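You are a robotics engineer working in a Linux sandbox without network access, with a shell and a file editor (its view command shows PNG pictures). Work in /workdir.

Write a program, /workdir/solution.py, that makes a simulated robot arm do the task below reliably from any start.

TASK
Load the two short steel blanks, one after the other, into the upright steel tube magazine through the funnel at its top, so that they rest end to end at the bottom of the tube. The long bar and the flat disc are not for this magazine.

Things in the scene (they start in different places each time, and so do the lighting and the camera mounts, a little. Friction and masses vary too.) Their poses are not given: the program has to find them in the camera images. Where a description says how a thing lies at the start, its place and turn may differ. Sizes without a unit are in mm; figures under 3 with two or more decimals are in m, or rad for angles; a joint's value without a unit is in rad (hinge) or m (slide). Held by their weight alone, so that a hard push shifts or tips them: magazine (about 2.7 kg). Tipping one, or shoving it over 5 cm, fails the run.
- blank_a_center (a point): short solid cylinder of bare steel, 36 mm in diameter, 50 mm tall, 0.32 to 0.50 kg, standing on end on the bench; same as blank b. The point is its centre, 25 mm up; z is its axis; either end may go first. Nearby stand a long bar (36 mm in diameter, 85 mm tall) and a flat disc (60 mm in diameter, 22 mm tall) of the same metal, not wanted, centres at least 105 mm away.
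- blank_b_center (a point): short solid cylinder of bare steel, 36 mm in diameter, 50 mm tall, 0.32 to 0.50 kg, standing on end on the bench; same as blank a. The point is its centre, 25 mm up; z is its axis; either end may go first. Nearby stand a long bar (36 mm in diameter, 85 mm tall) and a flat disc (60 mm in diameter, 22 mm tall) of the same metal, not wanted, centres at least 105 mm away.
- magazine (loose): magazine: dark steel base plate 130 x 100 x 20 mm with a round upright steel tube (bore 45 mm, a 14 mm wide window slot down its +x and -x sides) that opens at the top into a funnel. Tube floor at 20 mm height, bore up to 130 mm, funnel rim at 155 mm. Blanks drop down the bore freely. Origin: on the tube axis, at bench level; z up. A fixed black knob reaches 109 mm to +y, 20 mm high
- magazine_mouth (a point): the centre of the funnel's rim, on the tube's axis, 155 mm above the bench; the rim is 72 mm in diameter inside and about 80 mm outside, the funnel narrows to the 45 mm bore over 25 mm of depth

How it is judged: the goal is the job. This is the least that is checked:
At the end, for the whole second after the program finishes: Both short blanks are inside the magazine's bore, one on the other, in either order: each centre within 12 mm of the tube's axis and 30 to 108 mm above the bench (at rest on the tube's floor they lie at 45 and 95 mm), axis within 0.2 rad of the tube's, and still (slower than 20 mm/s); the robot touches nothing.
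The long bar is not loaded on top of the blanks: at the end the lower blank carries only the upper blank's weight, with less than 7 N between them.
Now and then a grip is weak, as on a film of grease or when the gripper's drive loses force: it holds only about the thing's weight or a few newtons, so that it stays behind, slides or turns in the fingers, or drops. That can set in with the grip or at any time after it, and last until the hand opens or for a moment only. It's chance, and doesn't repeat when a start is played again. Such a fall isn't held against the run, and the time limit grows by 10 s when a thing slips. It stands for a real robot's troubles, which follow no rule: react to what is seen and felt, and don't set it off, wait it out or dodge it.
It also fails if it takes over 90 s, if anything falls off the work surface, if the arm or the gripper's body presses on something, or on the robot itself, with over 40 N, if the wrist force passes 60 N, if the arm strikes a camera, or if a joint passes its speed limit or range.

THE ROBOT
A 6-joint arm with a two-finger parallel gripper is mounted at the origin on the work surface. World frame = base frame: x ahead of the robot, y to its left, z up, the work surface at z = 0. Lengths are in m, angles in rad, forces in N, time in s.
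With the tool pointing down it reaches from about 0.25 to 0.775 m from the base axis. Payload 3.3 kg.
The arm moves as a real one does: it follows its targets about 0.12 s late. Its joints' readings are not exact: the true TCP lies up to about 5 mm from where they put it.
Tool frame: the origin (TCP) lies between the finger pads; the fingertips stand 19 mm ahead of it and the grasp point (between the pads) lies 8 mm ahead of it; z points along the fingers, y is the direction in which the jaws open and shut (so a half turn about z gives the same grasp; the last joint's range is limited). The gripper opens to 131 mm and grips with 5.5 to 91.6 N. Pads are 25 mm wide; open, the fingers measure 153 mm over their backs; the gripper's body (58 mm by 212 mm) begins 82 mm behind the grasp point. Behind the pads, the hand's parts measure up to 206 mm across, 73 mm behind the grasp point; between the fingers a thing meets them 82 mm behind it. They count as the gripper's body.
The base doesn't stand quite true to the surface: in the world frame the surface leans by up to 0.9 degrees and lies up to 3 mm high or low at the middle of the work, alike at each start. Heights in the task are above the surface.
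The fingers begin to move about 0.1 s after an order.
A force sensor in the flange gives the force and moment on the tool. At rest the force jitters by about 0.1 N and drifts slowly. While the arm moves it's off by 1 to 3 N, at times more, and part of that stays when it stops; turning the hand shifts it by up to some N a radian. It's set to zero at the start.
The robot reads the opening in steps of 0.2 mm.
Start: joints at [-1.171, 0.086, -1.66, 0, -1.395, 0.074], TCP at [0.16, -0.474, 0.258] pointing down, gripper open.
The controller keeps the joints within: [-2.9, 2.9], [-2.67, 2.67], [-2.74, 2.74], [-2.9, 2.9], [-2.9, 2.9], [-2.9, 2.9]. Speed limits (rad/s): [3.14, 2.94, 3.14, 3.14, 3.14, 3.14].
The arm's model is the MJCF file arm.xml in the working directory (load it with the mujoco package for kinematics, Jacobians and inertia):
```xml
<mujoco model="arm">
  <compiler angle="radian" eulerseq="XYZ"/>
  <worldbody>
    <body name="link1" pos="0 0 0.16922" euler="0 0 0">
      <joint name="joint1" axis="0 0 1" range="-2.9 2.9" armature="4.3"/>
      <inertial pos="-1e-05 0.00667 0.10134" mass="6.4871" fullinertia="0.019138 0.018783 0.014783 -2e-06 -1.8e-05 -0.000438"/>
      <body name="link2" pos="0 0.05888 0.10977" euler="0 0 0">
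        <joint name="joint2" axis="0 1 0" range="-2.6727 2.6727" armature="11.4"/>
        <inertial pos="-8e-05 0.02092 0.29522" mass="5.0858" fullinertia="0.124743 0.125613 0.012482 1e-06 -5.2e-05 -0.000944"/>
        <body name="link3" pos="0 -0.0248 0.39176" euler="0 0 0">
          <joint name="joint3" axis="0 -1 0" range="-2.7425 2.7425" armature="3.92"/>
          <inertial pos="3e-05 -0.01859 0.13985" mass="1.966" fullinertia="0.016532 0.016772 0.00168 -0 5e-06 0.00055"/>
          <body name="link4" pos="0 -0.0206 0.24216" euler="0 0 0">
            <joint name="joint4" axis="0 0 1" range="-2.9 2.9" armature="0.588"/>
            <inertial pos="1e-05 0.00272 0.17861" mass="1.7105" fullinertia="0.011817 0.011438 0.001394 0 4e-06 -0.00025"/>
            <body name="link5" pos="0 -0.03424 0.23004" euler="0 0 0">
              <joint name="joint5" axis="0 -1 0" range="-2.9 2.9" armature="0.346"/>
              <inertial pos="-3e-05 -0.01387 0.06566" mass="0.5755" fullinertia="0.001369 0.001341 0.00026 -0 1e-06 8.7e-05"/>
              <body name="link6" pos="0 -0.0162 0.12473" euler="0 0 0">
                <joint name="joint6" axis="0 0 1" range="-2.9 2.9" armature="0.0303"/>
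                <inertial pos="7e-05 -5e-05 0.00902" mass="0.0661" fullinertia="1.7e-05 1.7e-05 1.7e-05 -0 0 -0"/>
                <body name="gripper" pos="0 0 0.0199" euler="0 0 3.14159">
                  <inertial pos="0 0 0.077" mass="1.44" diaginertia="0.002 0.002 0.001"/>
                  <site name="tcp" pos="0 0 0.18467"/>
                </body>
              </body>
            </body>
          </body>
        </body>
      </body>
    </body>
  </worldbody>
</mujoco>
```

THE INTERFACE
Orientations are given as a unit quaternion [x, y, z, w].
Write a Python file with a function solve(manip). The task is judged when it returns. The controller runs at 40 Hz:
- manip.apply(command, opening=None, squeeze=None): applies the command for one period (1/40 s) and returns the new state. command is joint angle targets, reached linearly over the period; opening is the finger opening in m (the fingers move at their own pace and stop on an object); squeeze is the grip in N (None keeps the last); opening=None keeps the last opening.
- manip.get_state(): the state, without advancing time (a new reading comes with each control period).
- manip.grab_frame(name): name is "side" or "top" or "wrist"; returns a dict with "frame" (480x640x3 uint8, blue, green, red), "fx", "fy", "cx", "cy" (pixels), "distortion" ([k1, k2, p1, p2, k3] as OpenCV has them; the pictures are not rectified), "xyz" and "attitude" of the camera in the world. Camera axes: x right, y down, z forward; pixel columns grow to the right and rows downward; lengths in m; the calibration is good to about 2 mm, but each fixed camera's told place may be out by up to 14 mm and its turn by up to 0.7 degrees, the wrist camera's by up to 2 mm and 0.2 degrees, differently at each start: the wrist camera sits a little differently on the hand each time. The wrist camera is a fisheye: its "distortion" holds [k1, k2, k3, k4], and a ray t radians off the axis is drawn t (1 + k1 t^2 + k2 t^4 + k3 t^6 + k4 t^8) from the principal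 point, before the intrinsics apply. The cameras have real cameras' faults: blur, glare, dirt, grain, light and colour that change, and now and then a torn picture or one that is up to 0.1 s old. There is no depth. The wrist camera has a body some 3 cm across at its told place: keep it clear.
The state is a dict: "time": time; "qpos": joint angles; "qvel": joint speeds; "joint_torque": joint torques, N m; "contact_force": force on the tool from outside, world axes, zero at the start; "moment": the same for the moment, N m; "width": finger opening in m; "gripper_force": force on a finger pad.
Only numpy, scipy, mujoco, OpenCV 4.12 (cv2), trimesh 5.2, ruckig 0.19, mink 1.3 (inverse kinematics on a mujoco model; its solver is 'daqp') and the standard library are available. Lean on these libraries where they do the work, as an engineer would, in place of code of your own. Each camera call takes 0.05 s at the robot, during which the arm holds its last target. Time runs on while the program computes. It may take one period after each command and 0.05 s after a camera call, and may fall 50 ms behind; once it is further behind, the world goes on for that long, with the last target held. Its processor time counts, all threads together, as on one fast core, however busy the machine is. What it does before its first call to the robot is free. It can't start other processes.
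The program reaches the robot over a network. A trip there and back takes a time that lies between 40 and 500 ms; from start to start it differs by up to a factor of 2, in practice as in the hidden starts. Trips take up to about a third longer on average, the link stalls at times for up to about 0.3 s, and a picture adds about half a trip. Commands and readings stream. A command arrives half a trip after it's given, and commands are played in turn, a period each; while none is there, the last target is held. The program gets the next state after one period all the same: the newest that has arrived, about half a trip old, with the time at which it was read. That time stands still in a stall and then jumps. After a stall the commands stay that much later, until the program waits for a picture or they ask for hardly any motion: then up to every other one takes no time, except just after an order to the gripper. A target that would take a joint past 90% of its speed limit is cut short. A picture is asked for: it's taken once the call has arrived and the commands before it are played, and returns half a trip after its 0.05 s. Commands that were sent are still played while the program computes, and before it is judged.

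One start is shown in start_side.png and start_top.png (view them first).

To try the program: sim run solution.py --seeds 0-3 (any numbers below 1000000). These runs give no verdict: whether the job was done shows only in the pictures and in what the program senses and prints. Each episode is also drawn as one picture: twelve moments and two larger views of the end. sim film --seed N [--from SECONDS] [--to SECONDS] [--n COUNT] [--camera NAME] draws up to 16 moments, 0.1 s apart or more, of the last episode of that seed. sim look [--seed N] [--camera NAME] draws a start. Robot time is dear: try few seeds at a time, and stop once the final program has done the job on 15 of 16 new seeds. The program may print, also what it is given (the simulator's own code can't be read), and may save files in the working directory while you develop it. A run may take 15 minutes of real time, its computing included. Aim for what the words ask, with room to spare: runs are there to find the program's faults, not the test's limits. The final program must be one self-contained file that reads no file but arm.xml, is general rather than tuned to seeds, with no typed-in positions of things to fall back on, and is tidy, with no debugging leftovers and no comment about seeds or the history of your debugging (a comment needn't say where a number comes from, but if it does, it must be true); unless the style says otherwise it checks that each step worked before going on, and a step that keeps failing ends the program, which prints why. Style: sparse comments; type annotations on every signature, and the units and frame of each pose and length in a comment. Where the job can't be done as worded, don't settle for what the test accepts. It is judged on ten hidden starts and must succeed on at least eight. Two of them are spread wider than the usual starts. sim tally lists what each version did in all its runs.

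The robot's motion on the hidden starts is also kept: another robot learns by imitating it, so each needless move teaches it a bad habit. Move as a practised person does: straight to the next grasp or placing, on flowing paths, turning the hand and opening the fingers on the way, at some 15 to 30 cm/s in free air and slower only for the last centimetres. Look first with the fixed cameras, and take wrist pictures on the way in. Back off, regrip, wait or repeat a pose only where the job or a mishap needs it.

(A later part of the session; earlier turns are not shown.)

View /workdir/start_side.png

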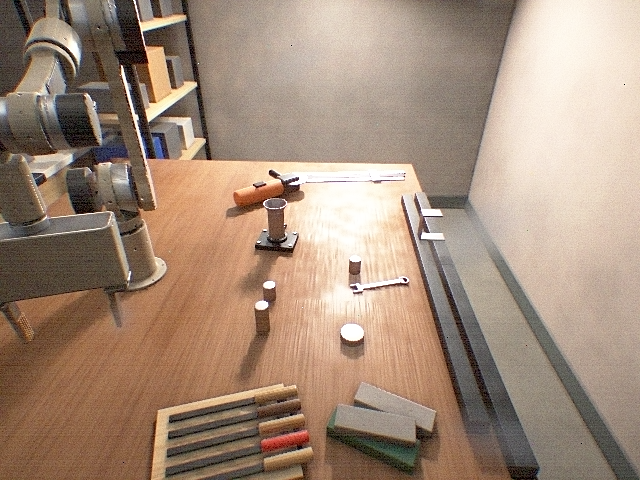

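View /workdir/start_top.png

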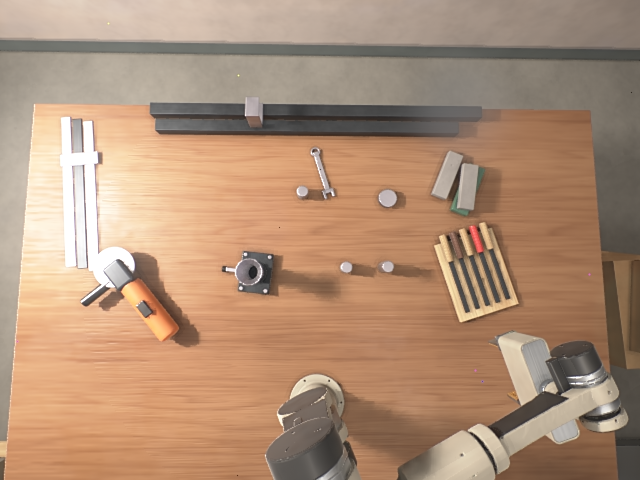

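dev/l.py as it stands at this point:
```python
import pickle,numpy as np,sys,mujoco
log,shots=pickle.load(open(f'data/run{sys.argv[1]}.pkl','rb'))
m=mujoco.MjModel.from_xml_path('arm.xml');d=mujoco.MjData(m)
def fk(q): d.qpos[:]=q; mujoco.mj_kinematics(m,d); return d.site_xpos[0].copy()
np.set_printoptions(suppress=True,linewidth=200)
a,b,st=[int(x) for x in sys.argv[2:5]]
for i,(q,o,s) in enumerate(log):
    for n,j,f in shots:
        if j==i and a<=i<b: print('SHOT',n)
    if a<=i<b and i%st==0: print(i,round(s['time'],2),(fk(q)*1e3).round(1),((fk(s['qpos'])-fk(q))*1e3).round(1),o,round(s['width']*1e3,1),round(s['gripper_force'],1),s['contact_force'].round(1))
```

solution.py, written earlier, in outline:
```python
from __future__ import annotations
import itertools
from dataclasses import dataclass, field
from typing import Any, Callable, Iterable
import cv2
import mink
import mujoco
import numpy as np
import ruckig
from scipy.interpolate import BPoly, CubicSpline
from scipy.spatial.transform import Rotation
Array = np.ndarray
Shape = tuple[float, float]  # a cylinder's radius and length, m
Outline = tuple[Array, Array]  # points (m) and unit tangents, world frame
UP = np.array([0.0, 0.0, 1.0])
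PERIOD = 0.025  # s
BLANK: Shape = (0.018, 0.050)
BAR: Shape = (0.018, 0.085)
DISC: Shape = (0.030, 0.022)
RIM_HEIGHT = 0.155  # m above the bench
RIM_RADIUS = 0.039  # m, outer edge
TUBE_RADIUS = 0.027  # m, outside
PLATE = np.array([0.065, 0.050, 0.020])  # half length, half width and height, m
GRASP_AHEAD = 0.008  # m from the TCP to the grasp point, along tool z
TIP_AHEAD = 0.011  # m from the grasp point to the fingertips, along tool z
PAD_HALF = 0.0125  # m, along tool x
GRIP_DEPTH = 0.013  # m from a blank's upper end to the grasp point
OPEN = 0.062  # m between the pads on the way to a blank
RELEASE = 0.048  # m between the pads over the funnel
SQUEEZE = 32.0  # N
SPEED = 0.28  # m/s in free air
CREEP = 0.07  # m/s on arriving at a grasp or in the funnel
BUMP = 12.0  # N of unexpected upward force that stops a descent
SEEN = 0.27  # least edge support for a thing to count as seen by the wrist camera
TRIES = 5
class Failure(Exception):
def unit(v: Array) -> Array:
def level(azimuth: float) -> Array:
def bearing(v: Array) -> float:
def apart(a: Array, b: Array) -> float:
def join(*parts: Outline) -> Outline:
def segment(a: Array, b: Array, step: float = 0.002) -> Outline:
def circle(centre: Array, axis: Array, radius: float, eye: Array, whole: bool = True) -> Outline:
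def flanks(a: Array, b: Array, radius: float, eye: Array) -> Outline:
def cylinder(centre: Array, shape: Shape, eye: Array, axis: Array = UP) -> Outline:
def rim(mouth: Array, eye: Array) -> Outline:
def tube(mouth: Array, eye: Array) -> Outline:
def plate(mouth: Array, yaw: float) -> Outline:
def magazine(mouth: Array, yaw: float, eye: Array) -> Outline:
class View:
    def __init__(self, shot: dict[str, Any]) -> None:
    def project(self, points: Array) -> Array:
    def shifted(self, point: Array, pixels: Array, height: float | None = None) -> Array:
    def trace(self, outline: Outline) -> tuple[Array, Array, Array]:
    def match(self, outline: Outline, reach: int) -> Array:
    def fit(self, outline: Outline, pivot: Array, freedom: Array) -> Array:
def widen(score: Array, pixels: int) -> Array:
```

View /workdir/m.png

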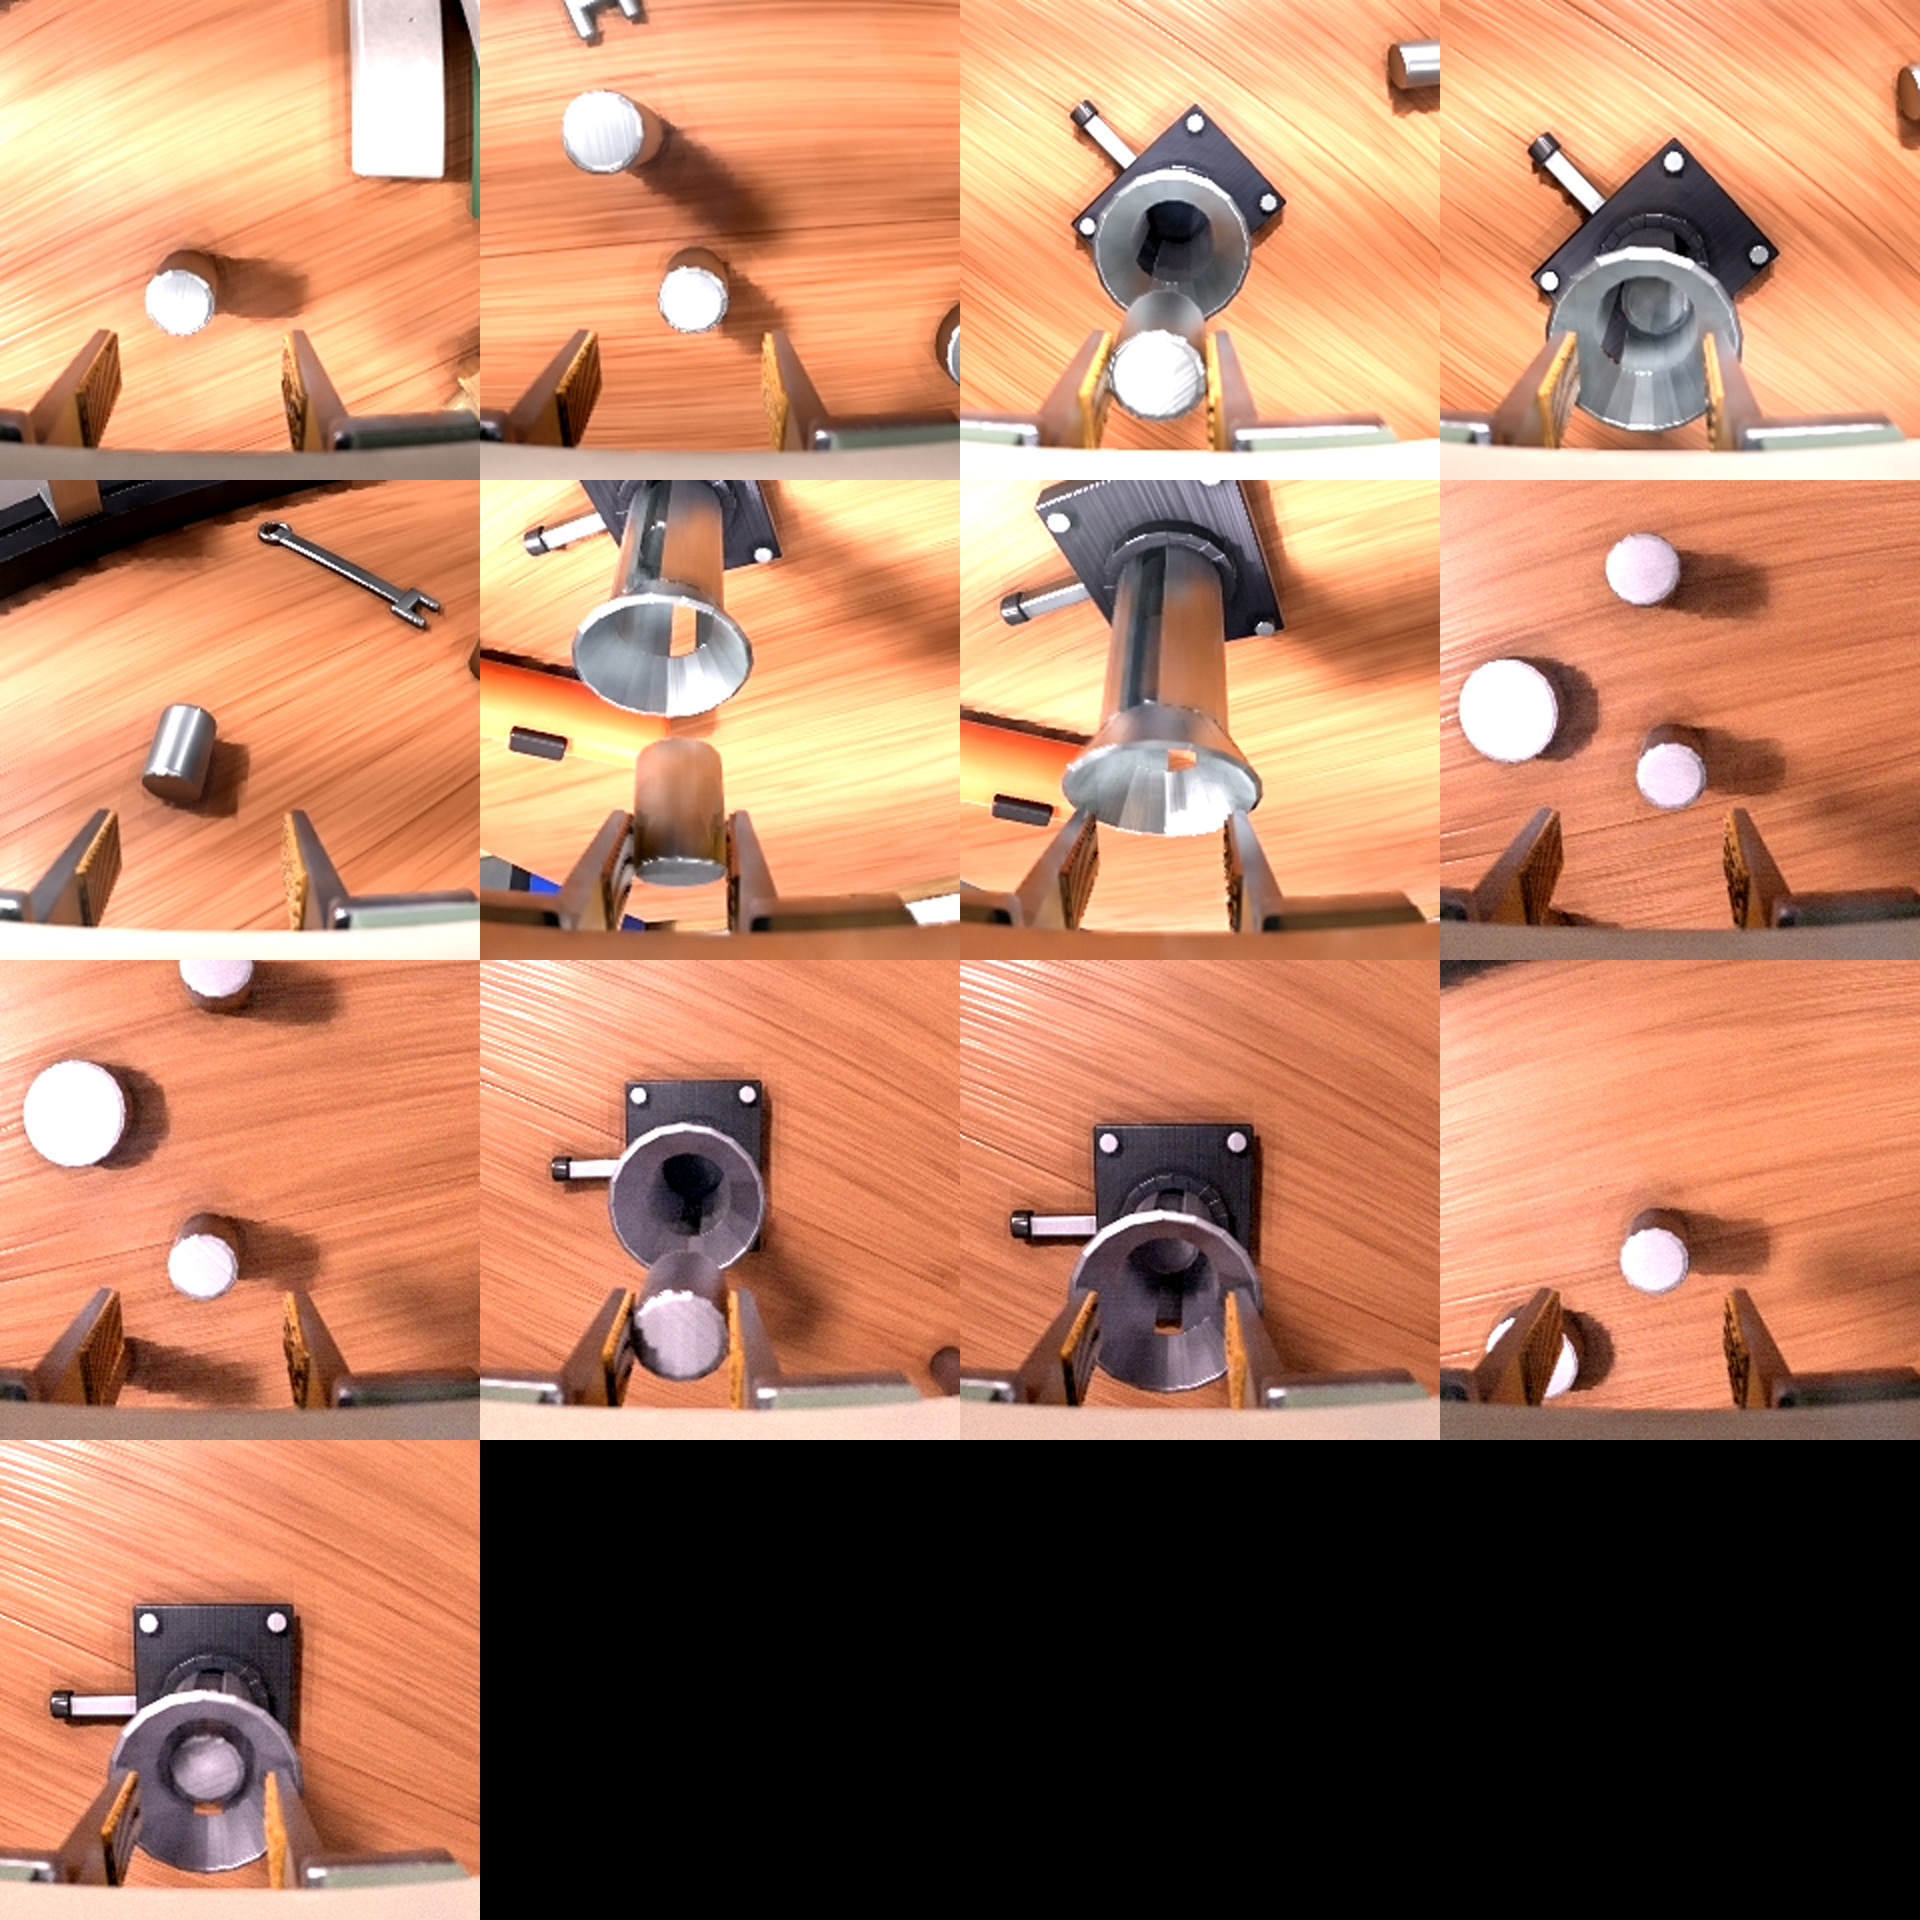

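```bash
cd /workdir; python - <<'E'
import pickle,numpy as np,sys
sys.path.insert(0,'.')
from solution import *
np.set_printoptions(precision=3,suppress=True,linewidth=200)
log,shots=pickle.load(open('data/run16.pkl','rb'))
F=np.array([s['contact_force'] for q,o,s in log]); n=np.linalg.norm(F,axis=1)
print([(i,log[i][2]['time'],F[i].round(1)) for i in np.nonzero(n>9)[0]][:30]); print([(a,b) for a,b,c in shots])
for a,b,f in shots:
    if a=='top': v=View(f); print(find_circles(v,RIM_RADIUS,RIM_HEIGHT,2))
E
sim film --seed 16 --from 20 --to 27 --n 12 --camera top
```

```text
[(np.int64(732), 20.1917, array([ 3.2,  7.2, -4.8])), (np.int64(882), 24.4667, array([10.3, -7.3, 21.6])), (np.int64(883), 24.4833, array([ 9.6, -8.6, 18.5])), (np.int64(884), 24.7583, array([ 7.8, -6. , 12.3])), (np.int64(885), 24.7833, array([ 7.8, -6.4, 12.4])), (np.int64(886), 24.8167, array([ 7.7, -6.2, 12.2])), (np.int64(887), 24.8417, array([ 7.6, -6.5, 12.6])), (np.int64(888), 24.8667, array([ 7.5, -6.3, 12.4])), (np.int64(889), 24.8917, array([ 7.6, -6. , 12.4])), (np.int64(890), 24.9167, array([ 7.8, -6.6, 12.3])), (np.int64(891), 24.9417, array([ 7.9, -6.5, 12.5])), (np.int64(892), 24.9667, array([ 7.7, -6.4, 12.4])), (np.int64(893), 24.9833, array([ 7.5, -6.5, 12.6])), (np.int64(894), 25.0083, array([ 7.3, -6.8, 12.8])), (np.int64(895), 25.0417, array([ 8.1, -7.2, 20.3])), (np.int64(896), 25.0667, array([  9.5, -11.1,  20.7])), (np.int64(897), 25.0833, array([ 8.1, -8.1, 17.8])), (np.int64(898), 25.1, array([ 7. , -7.3, 15.7])), (np.int64(899), 25.1167, array([ 7.5, -7.7, 16.6])), (np.int64(900), 25.1583, array([ 6. , -7.6, 17.3])), (np.int64(901), 25.1917, array([ 6.1, -8. , 17.6])), (np.int64(902), 25.2, array([ 6.4, -7.9, 18.1])), (np.int64(903), 25.2417, array([ 5.8, -8.7, 20.2])), (np.int64(904), 25.2667, array([ 6.7, -8.6, 21.7])), (np.int64(905), 25.2917, array([  5.8, -10.1,  22.8])), (np.int64(906), 25.3167, array([ 6.8, -9.5, 24.6])), (np.int64(907), 25.3333, array([ 8.4, -9.4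, 25.7])), (np.int64(908), 25.3583, array([ 8.6, -8.9, 26.3])), (np.int64(909), 25.375, array([ 8.7, -9.1, 26.7])), (np.int64(910), 25.4083, array([10.1, -9.4, 25.7]))]
[('top', 0), ('side', 0), ('wrist', 103), ('side', 483), ('top', 483), ('wrist', 592), ('wrist', 742), ('wrist', 802), ('wrist', 884), ('wrist', 1064), ('wrist', 1123)]
[(0.547413170337677, array([0.414, 0.297, 0.155])), (0.3868269920349121, array([ 0.429, -0.221,  0.155]))]
[(0.5584189295768738, array([0.414, 0.297, 0.155])), (0.40235650539398193, array([ 0.417, -0.209,  0.155]))]
picture: /workdir/pics/part_0_16.png
```

View /workdir/pics/part_0_16.png

```bash
cd /workdir; python dev/l.py 16 800 960 4; sim film --seed 16 --from 23 --to 26.5 --n 12 --camera side
```

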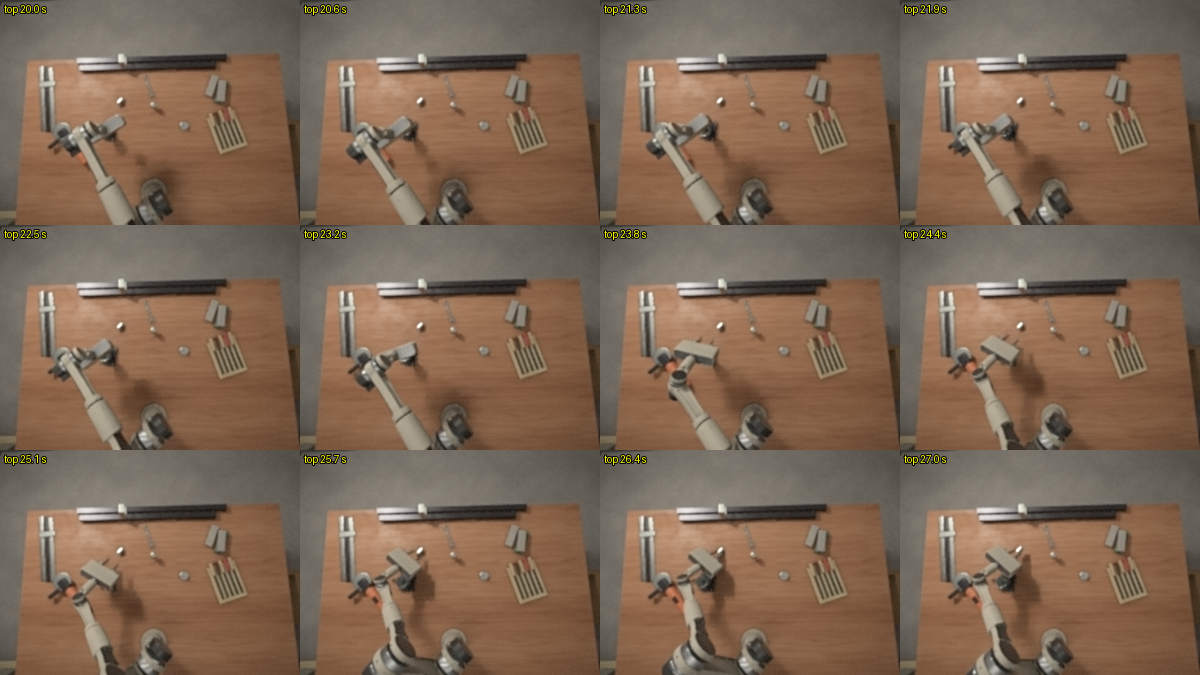

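```text
800 22.15 [416.2 305.8 175.4] [0.1 0.3 0.4] None 44.1 0.0 [2.8 5.4 0.7]
SHOT wrist
804 22.51 [416.2 305.8 175.8] [0.2 0.2 0. ] None 48.1 0.0 [2.5 4.9 0.2]
808 22.62 [416.5 305.7 180.2] [-0.   0.3 -4.3] None 48.1 0.0 [ 2.7  5.1 -0.1]
812 22.7 [419.1 304.5 192.3] [ -2.6   1.4 -16.4] None 48.1 0.0 [ 2.5  4.9 -0. ]
816 22.82 [427.6 300.8 208.7] [-11.2   5.1 -32.8] 0.062 48.1 0.0 [ 3.1  5.7 -0.4]
820 22.91 [439.4 295.7 220.9] [-23.4   8.4 -41.2] 0.062 48.1 0.0 [ 2.5  4.8 -2.3]
824 23.01 [450.9 290.9 227.8] [-28.4  11.5 -31.9] 0.062 54.5 0.0 [2.7 4.5 0.6]
828 23.1 [461.1 286.7 231. ] [-27.3  12.8 -18.9] 0.062 61.0 0.0 [3.6 4.  0.7]
832 23.22 [470.4 283.1 231.4] [-22.5   7.9  -6.4] 0.062 61.9 0.0 [3.9 2.7 2.8]
836 23.32 [479.  279.8 229.8] [-20.3   5.2   0.4] 0.062 61.9 0.0 [3.7 2.1 1.8]
840 23.41 [487.1 276.8 226.3] [-19.6   4.2   5.5] 0.062 61.9 0.0 [4.1 0.9 2.4]
844 23.52 [495.1 274.  220.5] [-18.    3.2  10.5] 0.062 61.9 0.0 [3.1 1.8 1. ]
848 23.61 [502.9 271.3 211.8] [-18.1   3.1  19. ] 0.062 61.9 0.0 [3.6 2.1 1.9]
852 23.7 [510.6 268.6 199.1] [-18.3   3.3  28.9] 0.062 61.9 0.0 [3.6 0.7 3. ]
856 23.79 [517.5 266.3 181.8] [-17.6   4.   40.3] 0.062 61.9 0.0 [1.2 0.9 3.2]
860 23.92 [522.8 264.6 160.1] [-12.8   3.9  49. ] 0.062 61.9 0.0 [2.9 0.6 3.7]
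864 24.01 [525.9 263.6 136.4] [-9.6  2.4 58. ] 0.062 61.9 0.0 [3.9 0.9 4.9]
868 24.12 [526.9 263.2 117.3] [-5.9 -0.6 54.2] 0.062 61.9 0.0 [1.8 0.9 2.4]
872 24.21 [527.1 263.2 108. ] [-2.2 -1.8 42.6] 0.062 61.9 0.0 [2.7 1.2 3.5]
876 24.3 [527.1 263.2 106.2] [-0.3 -4.  24. ] 0.062 61.9 0.0 [3.  0.2 2.9]
880 24.41 [527.1 263.2 106.2] [ 1.2 -3.4  7.6] None 61.9 0.0 [3.  1.8 1.7]
SHOT wrist
884 24.76 [527.1 263.2 106.2] [ 2.8 -2.7  4.1] None 61.9 0.0 [ 7.8 -6.  12.3]
888 24.87 [528.6 263.8 105.3] [ 1.3 -3.3  5. ] None 61.9 0.0 [ 7.5 -6.3 12.4]
892 24.97 [536.  266.2 100.8] [-6.1 -5.7  9.5] None 61.9 0.0 [ 7.7 -6.4 12.4]
896 25.07 [551.1 268.7  90.3] [-20.9  -8.   19.7] None 61.9 0.0 [  9.5 -11.1  20.7]
900 25.16 [570.1 266.9  74.1] [-36.5  -3.6  34.2] None 61.9 0.0 [ 6.  -7.6 17.3]
904 25.27 [585.4 260.1  58.1] [-39.6   6.7  43.7] None 61.9 0.0 [ 6.7 -8.6 21.7]
908 25.36 [595.1 252.7  46.2] [-32.   16.   44.2] None 61.9 0.0 [ 8.6 -8.9 26.3]
912 25.47 [600.6 248.   39.2] [-18.1  16.6  32.2] None 61.9 0.0 [11.4 -6.  24.6]
916 25.56 [604.3 244.8  34.5] [-12.4  10.6  21.7] None 61.9 0.0 [ 9.7 -7.7 19.5]
920 25.65 [607.2 242.2  30.7] [-8.9  6.3 15.7] None 61.9 0.0 [ 9.1 -7.8 20.9]
924 25.77 [608.7 240.9  28.7] [-6.4  3.8  9.7] None 61.9 0.0 [1.4 0.5 3. ]
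928 25.87 [609.  240.6  28.3] [-4.5  1.8  4.6] None 61.9 0.0 [2.1 0.9 2.9]
932 25.95 [609.  240.6  28.3] [-2.4  0.5  1.8] 0.0 61.9 0.0 [1.9 0.4 3.2]
936 26.06 [609.  240.6  28.3] [-0.9 -0.1  0.3] 0.0 61.9 0.0 [ 2.1 -0.3  2.8]
940 26.17 [609.  240.6  28.3] [-0.4  0.1  0.3] 0.0 61.8 0.0 [2.2 0.1 3.1]
944 26.27 [609.  240.6  28.3] [-0.2  0.2  0.4] 0.0 45.8 0.0 [1.9 0.5 3. ]
948 26.36 [609.  240.6  28.3] [0.  0.3 0.4] None 34.8 32.0 [1.4 0.8 4.2]
952 26.47 [609.  240.6  30.5] [ 0.1  0.4 -1.8] None 34.8 32.0 [0.5 0.1 5.7]
956 26.57 [609.  240.6  40.9] [  0.1   0.4 -12.2] None 34.8 32.0 [0.3 0.1 6.5]
picture: /workdir/pics/part_1_16.png
```

```bash
cd /workdir; cat > dev/fun.py <<'E'
import mujoco,numpy as np,collections
from scipy.spatial.transform import Rotation as R
def model(mu):
    g=''
    for k in range(16):
        a=k*np.pi/8; c,s=np.cos(a),np.sin(a); sl=np.arctan2(13.5,25)
        q=R.from_euler('z',a).as_quat(scalar_first=True); r=.0225+.0025
        g+=f'<geom type="box" size=".0025 .0053 .055" pos="{r*c} {r*s} .075" quat="{" ".join(map(str,q))}"/>'
        q=R.from_euler('ZY',[a,sl]).as_quat(scalar_first=True); r=.02925+.0015*np.cos(sl)
        g+=f'<geom type="box" size=".0015 .0075 .0142" pos="{r*c} {r*s} {.1425-.0015*np.sin(sl)}" quat="{" ".join(map(str,q))}"/>'
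    return mujoco.MjModel.from_xml_string(f'<mujoco><option timestep=".001" cone="elliptic"/><default><geom friction="{mu}" solref=".005 1"/></default><worldbody><geom type="plane" size="1 1 1"/><geom type="box" size=".065 .05 .01" pos="0 0 .01"/>{g}<body><freejoint/><geom type="cylinder" size=".018 .025" mass=".4"/></body></worldbody></mujoco>')
rng=np.random.default_rng(0)
for mu in(.25,.5):
  m=model(mu)
  for z in (.165,.19):
    for off in (.004,.008,.012,.016,.02,.024,.028,.034,.04,.05):
        C=collections.Counter()
        for t in range(12):
            d=mujoco.MjData(m); a=rng.uniform(0,6.3)
            d.qpos[:3]=[off*np.cos(a),off*np.sin(a),z]; d.qpos[3:]=R.from_rotvec(rng.normal(0,.04,3)).as_quat(scalar_first=True)
            if z<.18 and off>.008: continue
            mujoco.mj_step(m,d,1500); p=d.qpos; up=abs(d.xmat[1][8]); r=np.hypot(*p[:2])
            C['in' if r<.01 and p[2]<.06 else f'jam{up:.1f}/{p[2]:.3f}' if p[2]>.1 else 'stand' if up>.9 else 'lie']+=1
        if C: print(mu,z,off,dict(C))
E
python dev/fun.py; python dev/l.py 17 0 2000 1 | awk '$0~/35\.[0-9] /' | awk '{print}' | grep -v " 32.0 " | head -20
```

```text
0.25 0.165 0.004 {'in': 12}
0.25 0.165 0.008 {'in': 12}
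0.25 0.19 0.004 {'in': 12}
0.25 0.19 0.008 {'in': 12}
0.25 0.19 0.012 {'in': 12}
0.25 0.19 0.016 {'in': 12}
0.25 0.19 0.02 {'jam0.5/0.151': 5, 'in': 1, 'jam0.3/0.152': 1, 'jam0.6/0.150': 2, 'jam0.6/0.149': 1, 'jam0.5/0.150': 2}
0.25 0.19 0.024 {'jam0.4/0.152': 6, 'jam0.3/0.152': 6}
0.25 0.19 0.028 {'jam0.3/0.152': 2, 'jam0.2/0.153': 5, 'jam0.3/0.153': 5}
0.25 0.19 0.034 {'jam0.1/0.153': 2, 'jam1.0/0.180': 8, 'stand': 1, 'jam0.0/0.153': 1}
0.25 0.19 0.04 {'stand': 11, 'lie': 1}
0.25 0.19 0.05 {'lie': 12}
0.5 0.165 0.004 {'in': 12}
0.5 0.165 0.008 {'in': 12}
0.5 0.19 0.004 {'in': 12}
0.5 0.19 0.008 {'in': 12}
0.5 0.19 0.012 {'in': 12}
0.5 0.19 0.016 {'in': 12}
0.5 0.19 0.02 {'jam0.4/0.152': 2, 'jam0.5/0.150': 3, 'jam0.6/0.150': 4, 'in': 1, 'jam0.5/0.151': 1, 'jam0.3/0.152': 1}
0.5 0.19 0.024 {'jam0.3/0.152': 4, 'jam0.4/0.152': 2, 'jam0.5/0.151': 2, 'jam0.1/0.153': 1, 'jam0.2/0.153': 1, 'jam0.4/0.151': 1, 'jam0.3/0.153': 1}
0.5 0.19 0.028 {'jam0.2/0.153': 5, 'jam0.0/0.153': 5, 'jam0.1/0.153': 2}
0.5 0.19 0.034 {'lie': 5, 'jam1.0/0.180': 4, 'jam0.1/0.153': 3}
0.5 0.19 0.04 {'lie': 12}
0.5 0.19 0.05 {'lie': 12}
14 0.92 [ 184.1 -435.9  246.1] [-23.9 -37.1  11. ] 0.062 131.1 0.0 [-0.4 -1.2  0.5]
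19 1.05 [ 201.8 -408.2  238. ] [-35.8 -55.3  16. ] 0.062 131.1 0.0 [-1.1 -0.9  0.6]
160 4.84 [412.  -72.3  43.8] [0.4 0.  0.3] 0.0 35.1 32.1 [-1.1  4.3  1.5]
340 9.18 [315.8 135.5 221.9] [ 26.4 119.1  -9.6] 0.062 60.0 0.0 [-2.8 -0.2  2. ]
384 10.45 [ 249.5 -135.8  241.2] [ 30.3 117.9  -7.6] 0.062 61.9 0.0 [-2.8 -2.5  2. ]
393 10.67 [ 235.4 -189.9  244.7] [ 31.3 119.3  -7.5] 0.062 61.9 0.0 [-2.8 -0.2  1. ]
432 11.65 [ 170.  -435.2  258. ] [ 32.6 127.1  -5.9] 0.062 61.9 0.0 [-2.7  1.   1.2]
465 13.54 [ 204.3 -435.8  244.7] [-41.6 -37.1  11.8] 0.062 61.9 0.0 [-2.  -1.1  0.8]
512 14.72 [ 439.8 -235.5  176.8] [-56.1 -46.3  15.9] 0.062 61.9 0.0 [-0.8 -0.3  0.6]
616 17.62 [ 582.7 -115.1   43.6] [0.4 0.2 0.4] 0.0 35.1 32.1 [-2.1  1.4  2.1]
625 17.83 [ 582.5 -114.7   56.2] [  0.6  -0.2 -12.2] None 35.3 24.9 [-2.6 -0.4  1.9]
626 17.86 [ 582.4 -114.4   60.4] [  0.7  -0.6 -16.4] None 35.3 22.9 [-2.7 -0.4  1.7]
627 17.88 [ 582.2 -113.9   65.3] [  0.8  -1.1 -21.4] None 35.3 22.2 [-2.9 -0.2  1.5]
628 17.9 [ 581.9 -113.2   70.8] [  1.1  -1.8 -26.9] None 35.3 22.0 [-2.6  0.2  1.2]
629 17.93 [ 581.5 -112.2   76.7] [  1.4  -2.8 -32.8] None 35.3 21.9 [-2.9 -0.4  1.7]
630 17.97 [ 581.  -110.9   82.9] [  1.9  -4.  -39. ] None 35.3 21.9 [-2.8 -0.1  1.6]
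631 17.99 [ 580.4 -109.3   89.3] [  2.5  -5.6 -45.4] None 35.3 21.9 [-2.3 -0.2  0.4]
632 18.02 [ 579.7 -107.5   95.8] [  3.   -7.4 -51.7] None 35.3 21.9 [-1.5 -0.4 -1.6]
633 18.04 [ 578.8 -105.3  102.2] [  3.   -9.5 -57.4] None 35.3 21.9 [-1.7 -0.4 -1.8]
634 18.05 [ 577.9 -102.9  108.5] [  3.6 -11.8 -63.3] None 35.3 21.9 [-1.9 -0.3 -2.3]
```

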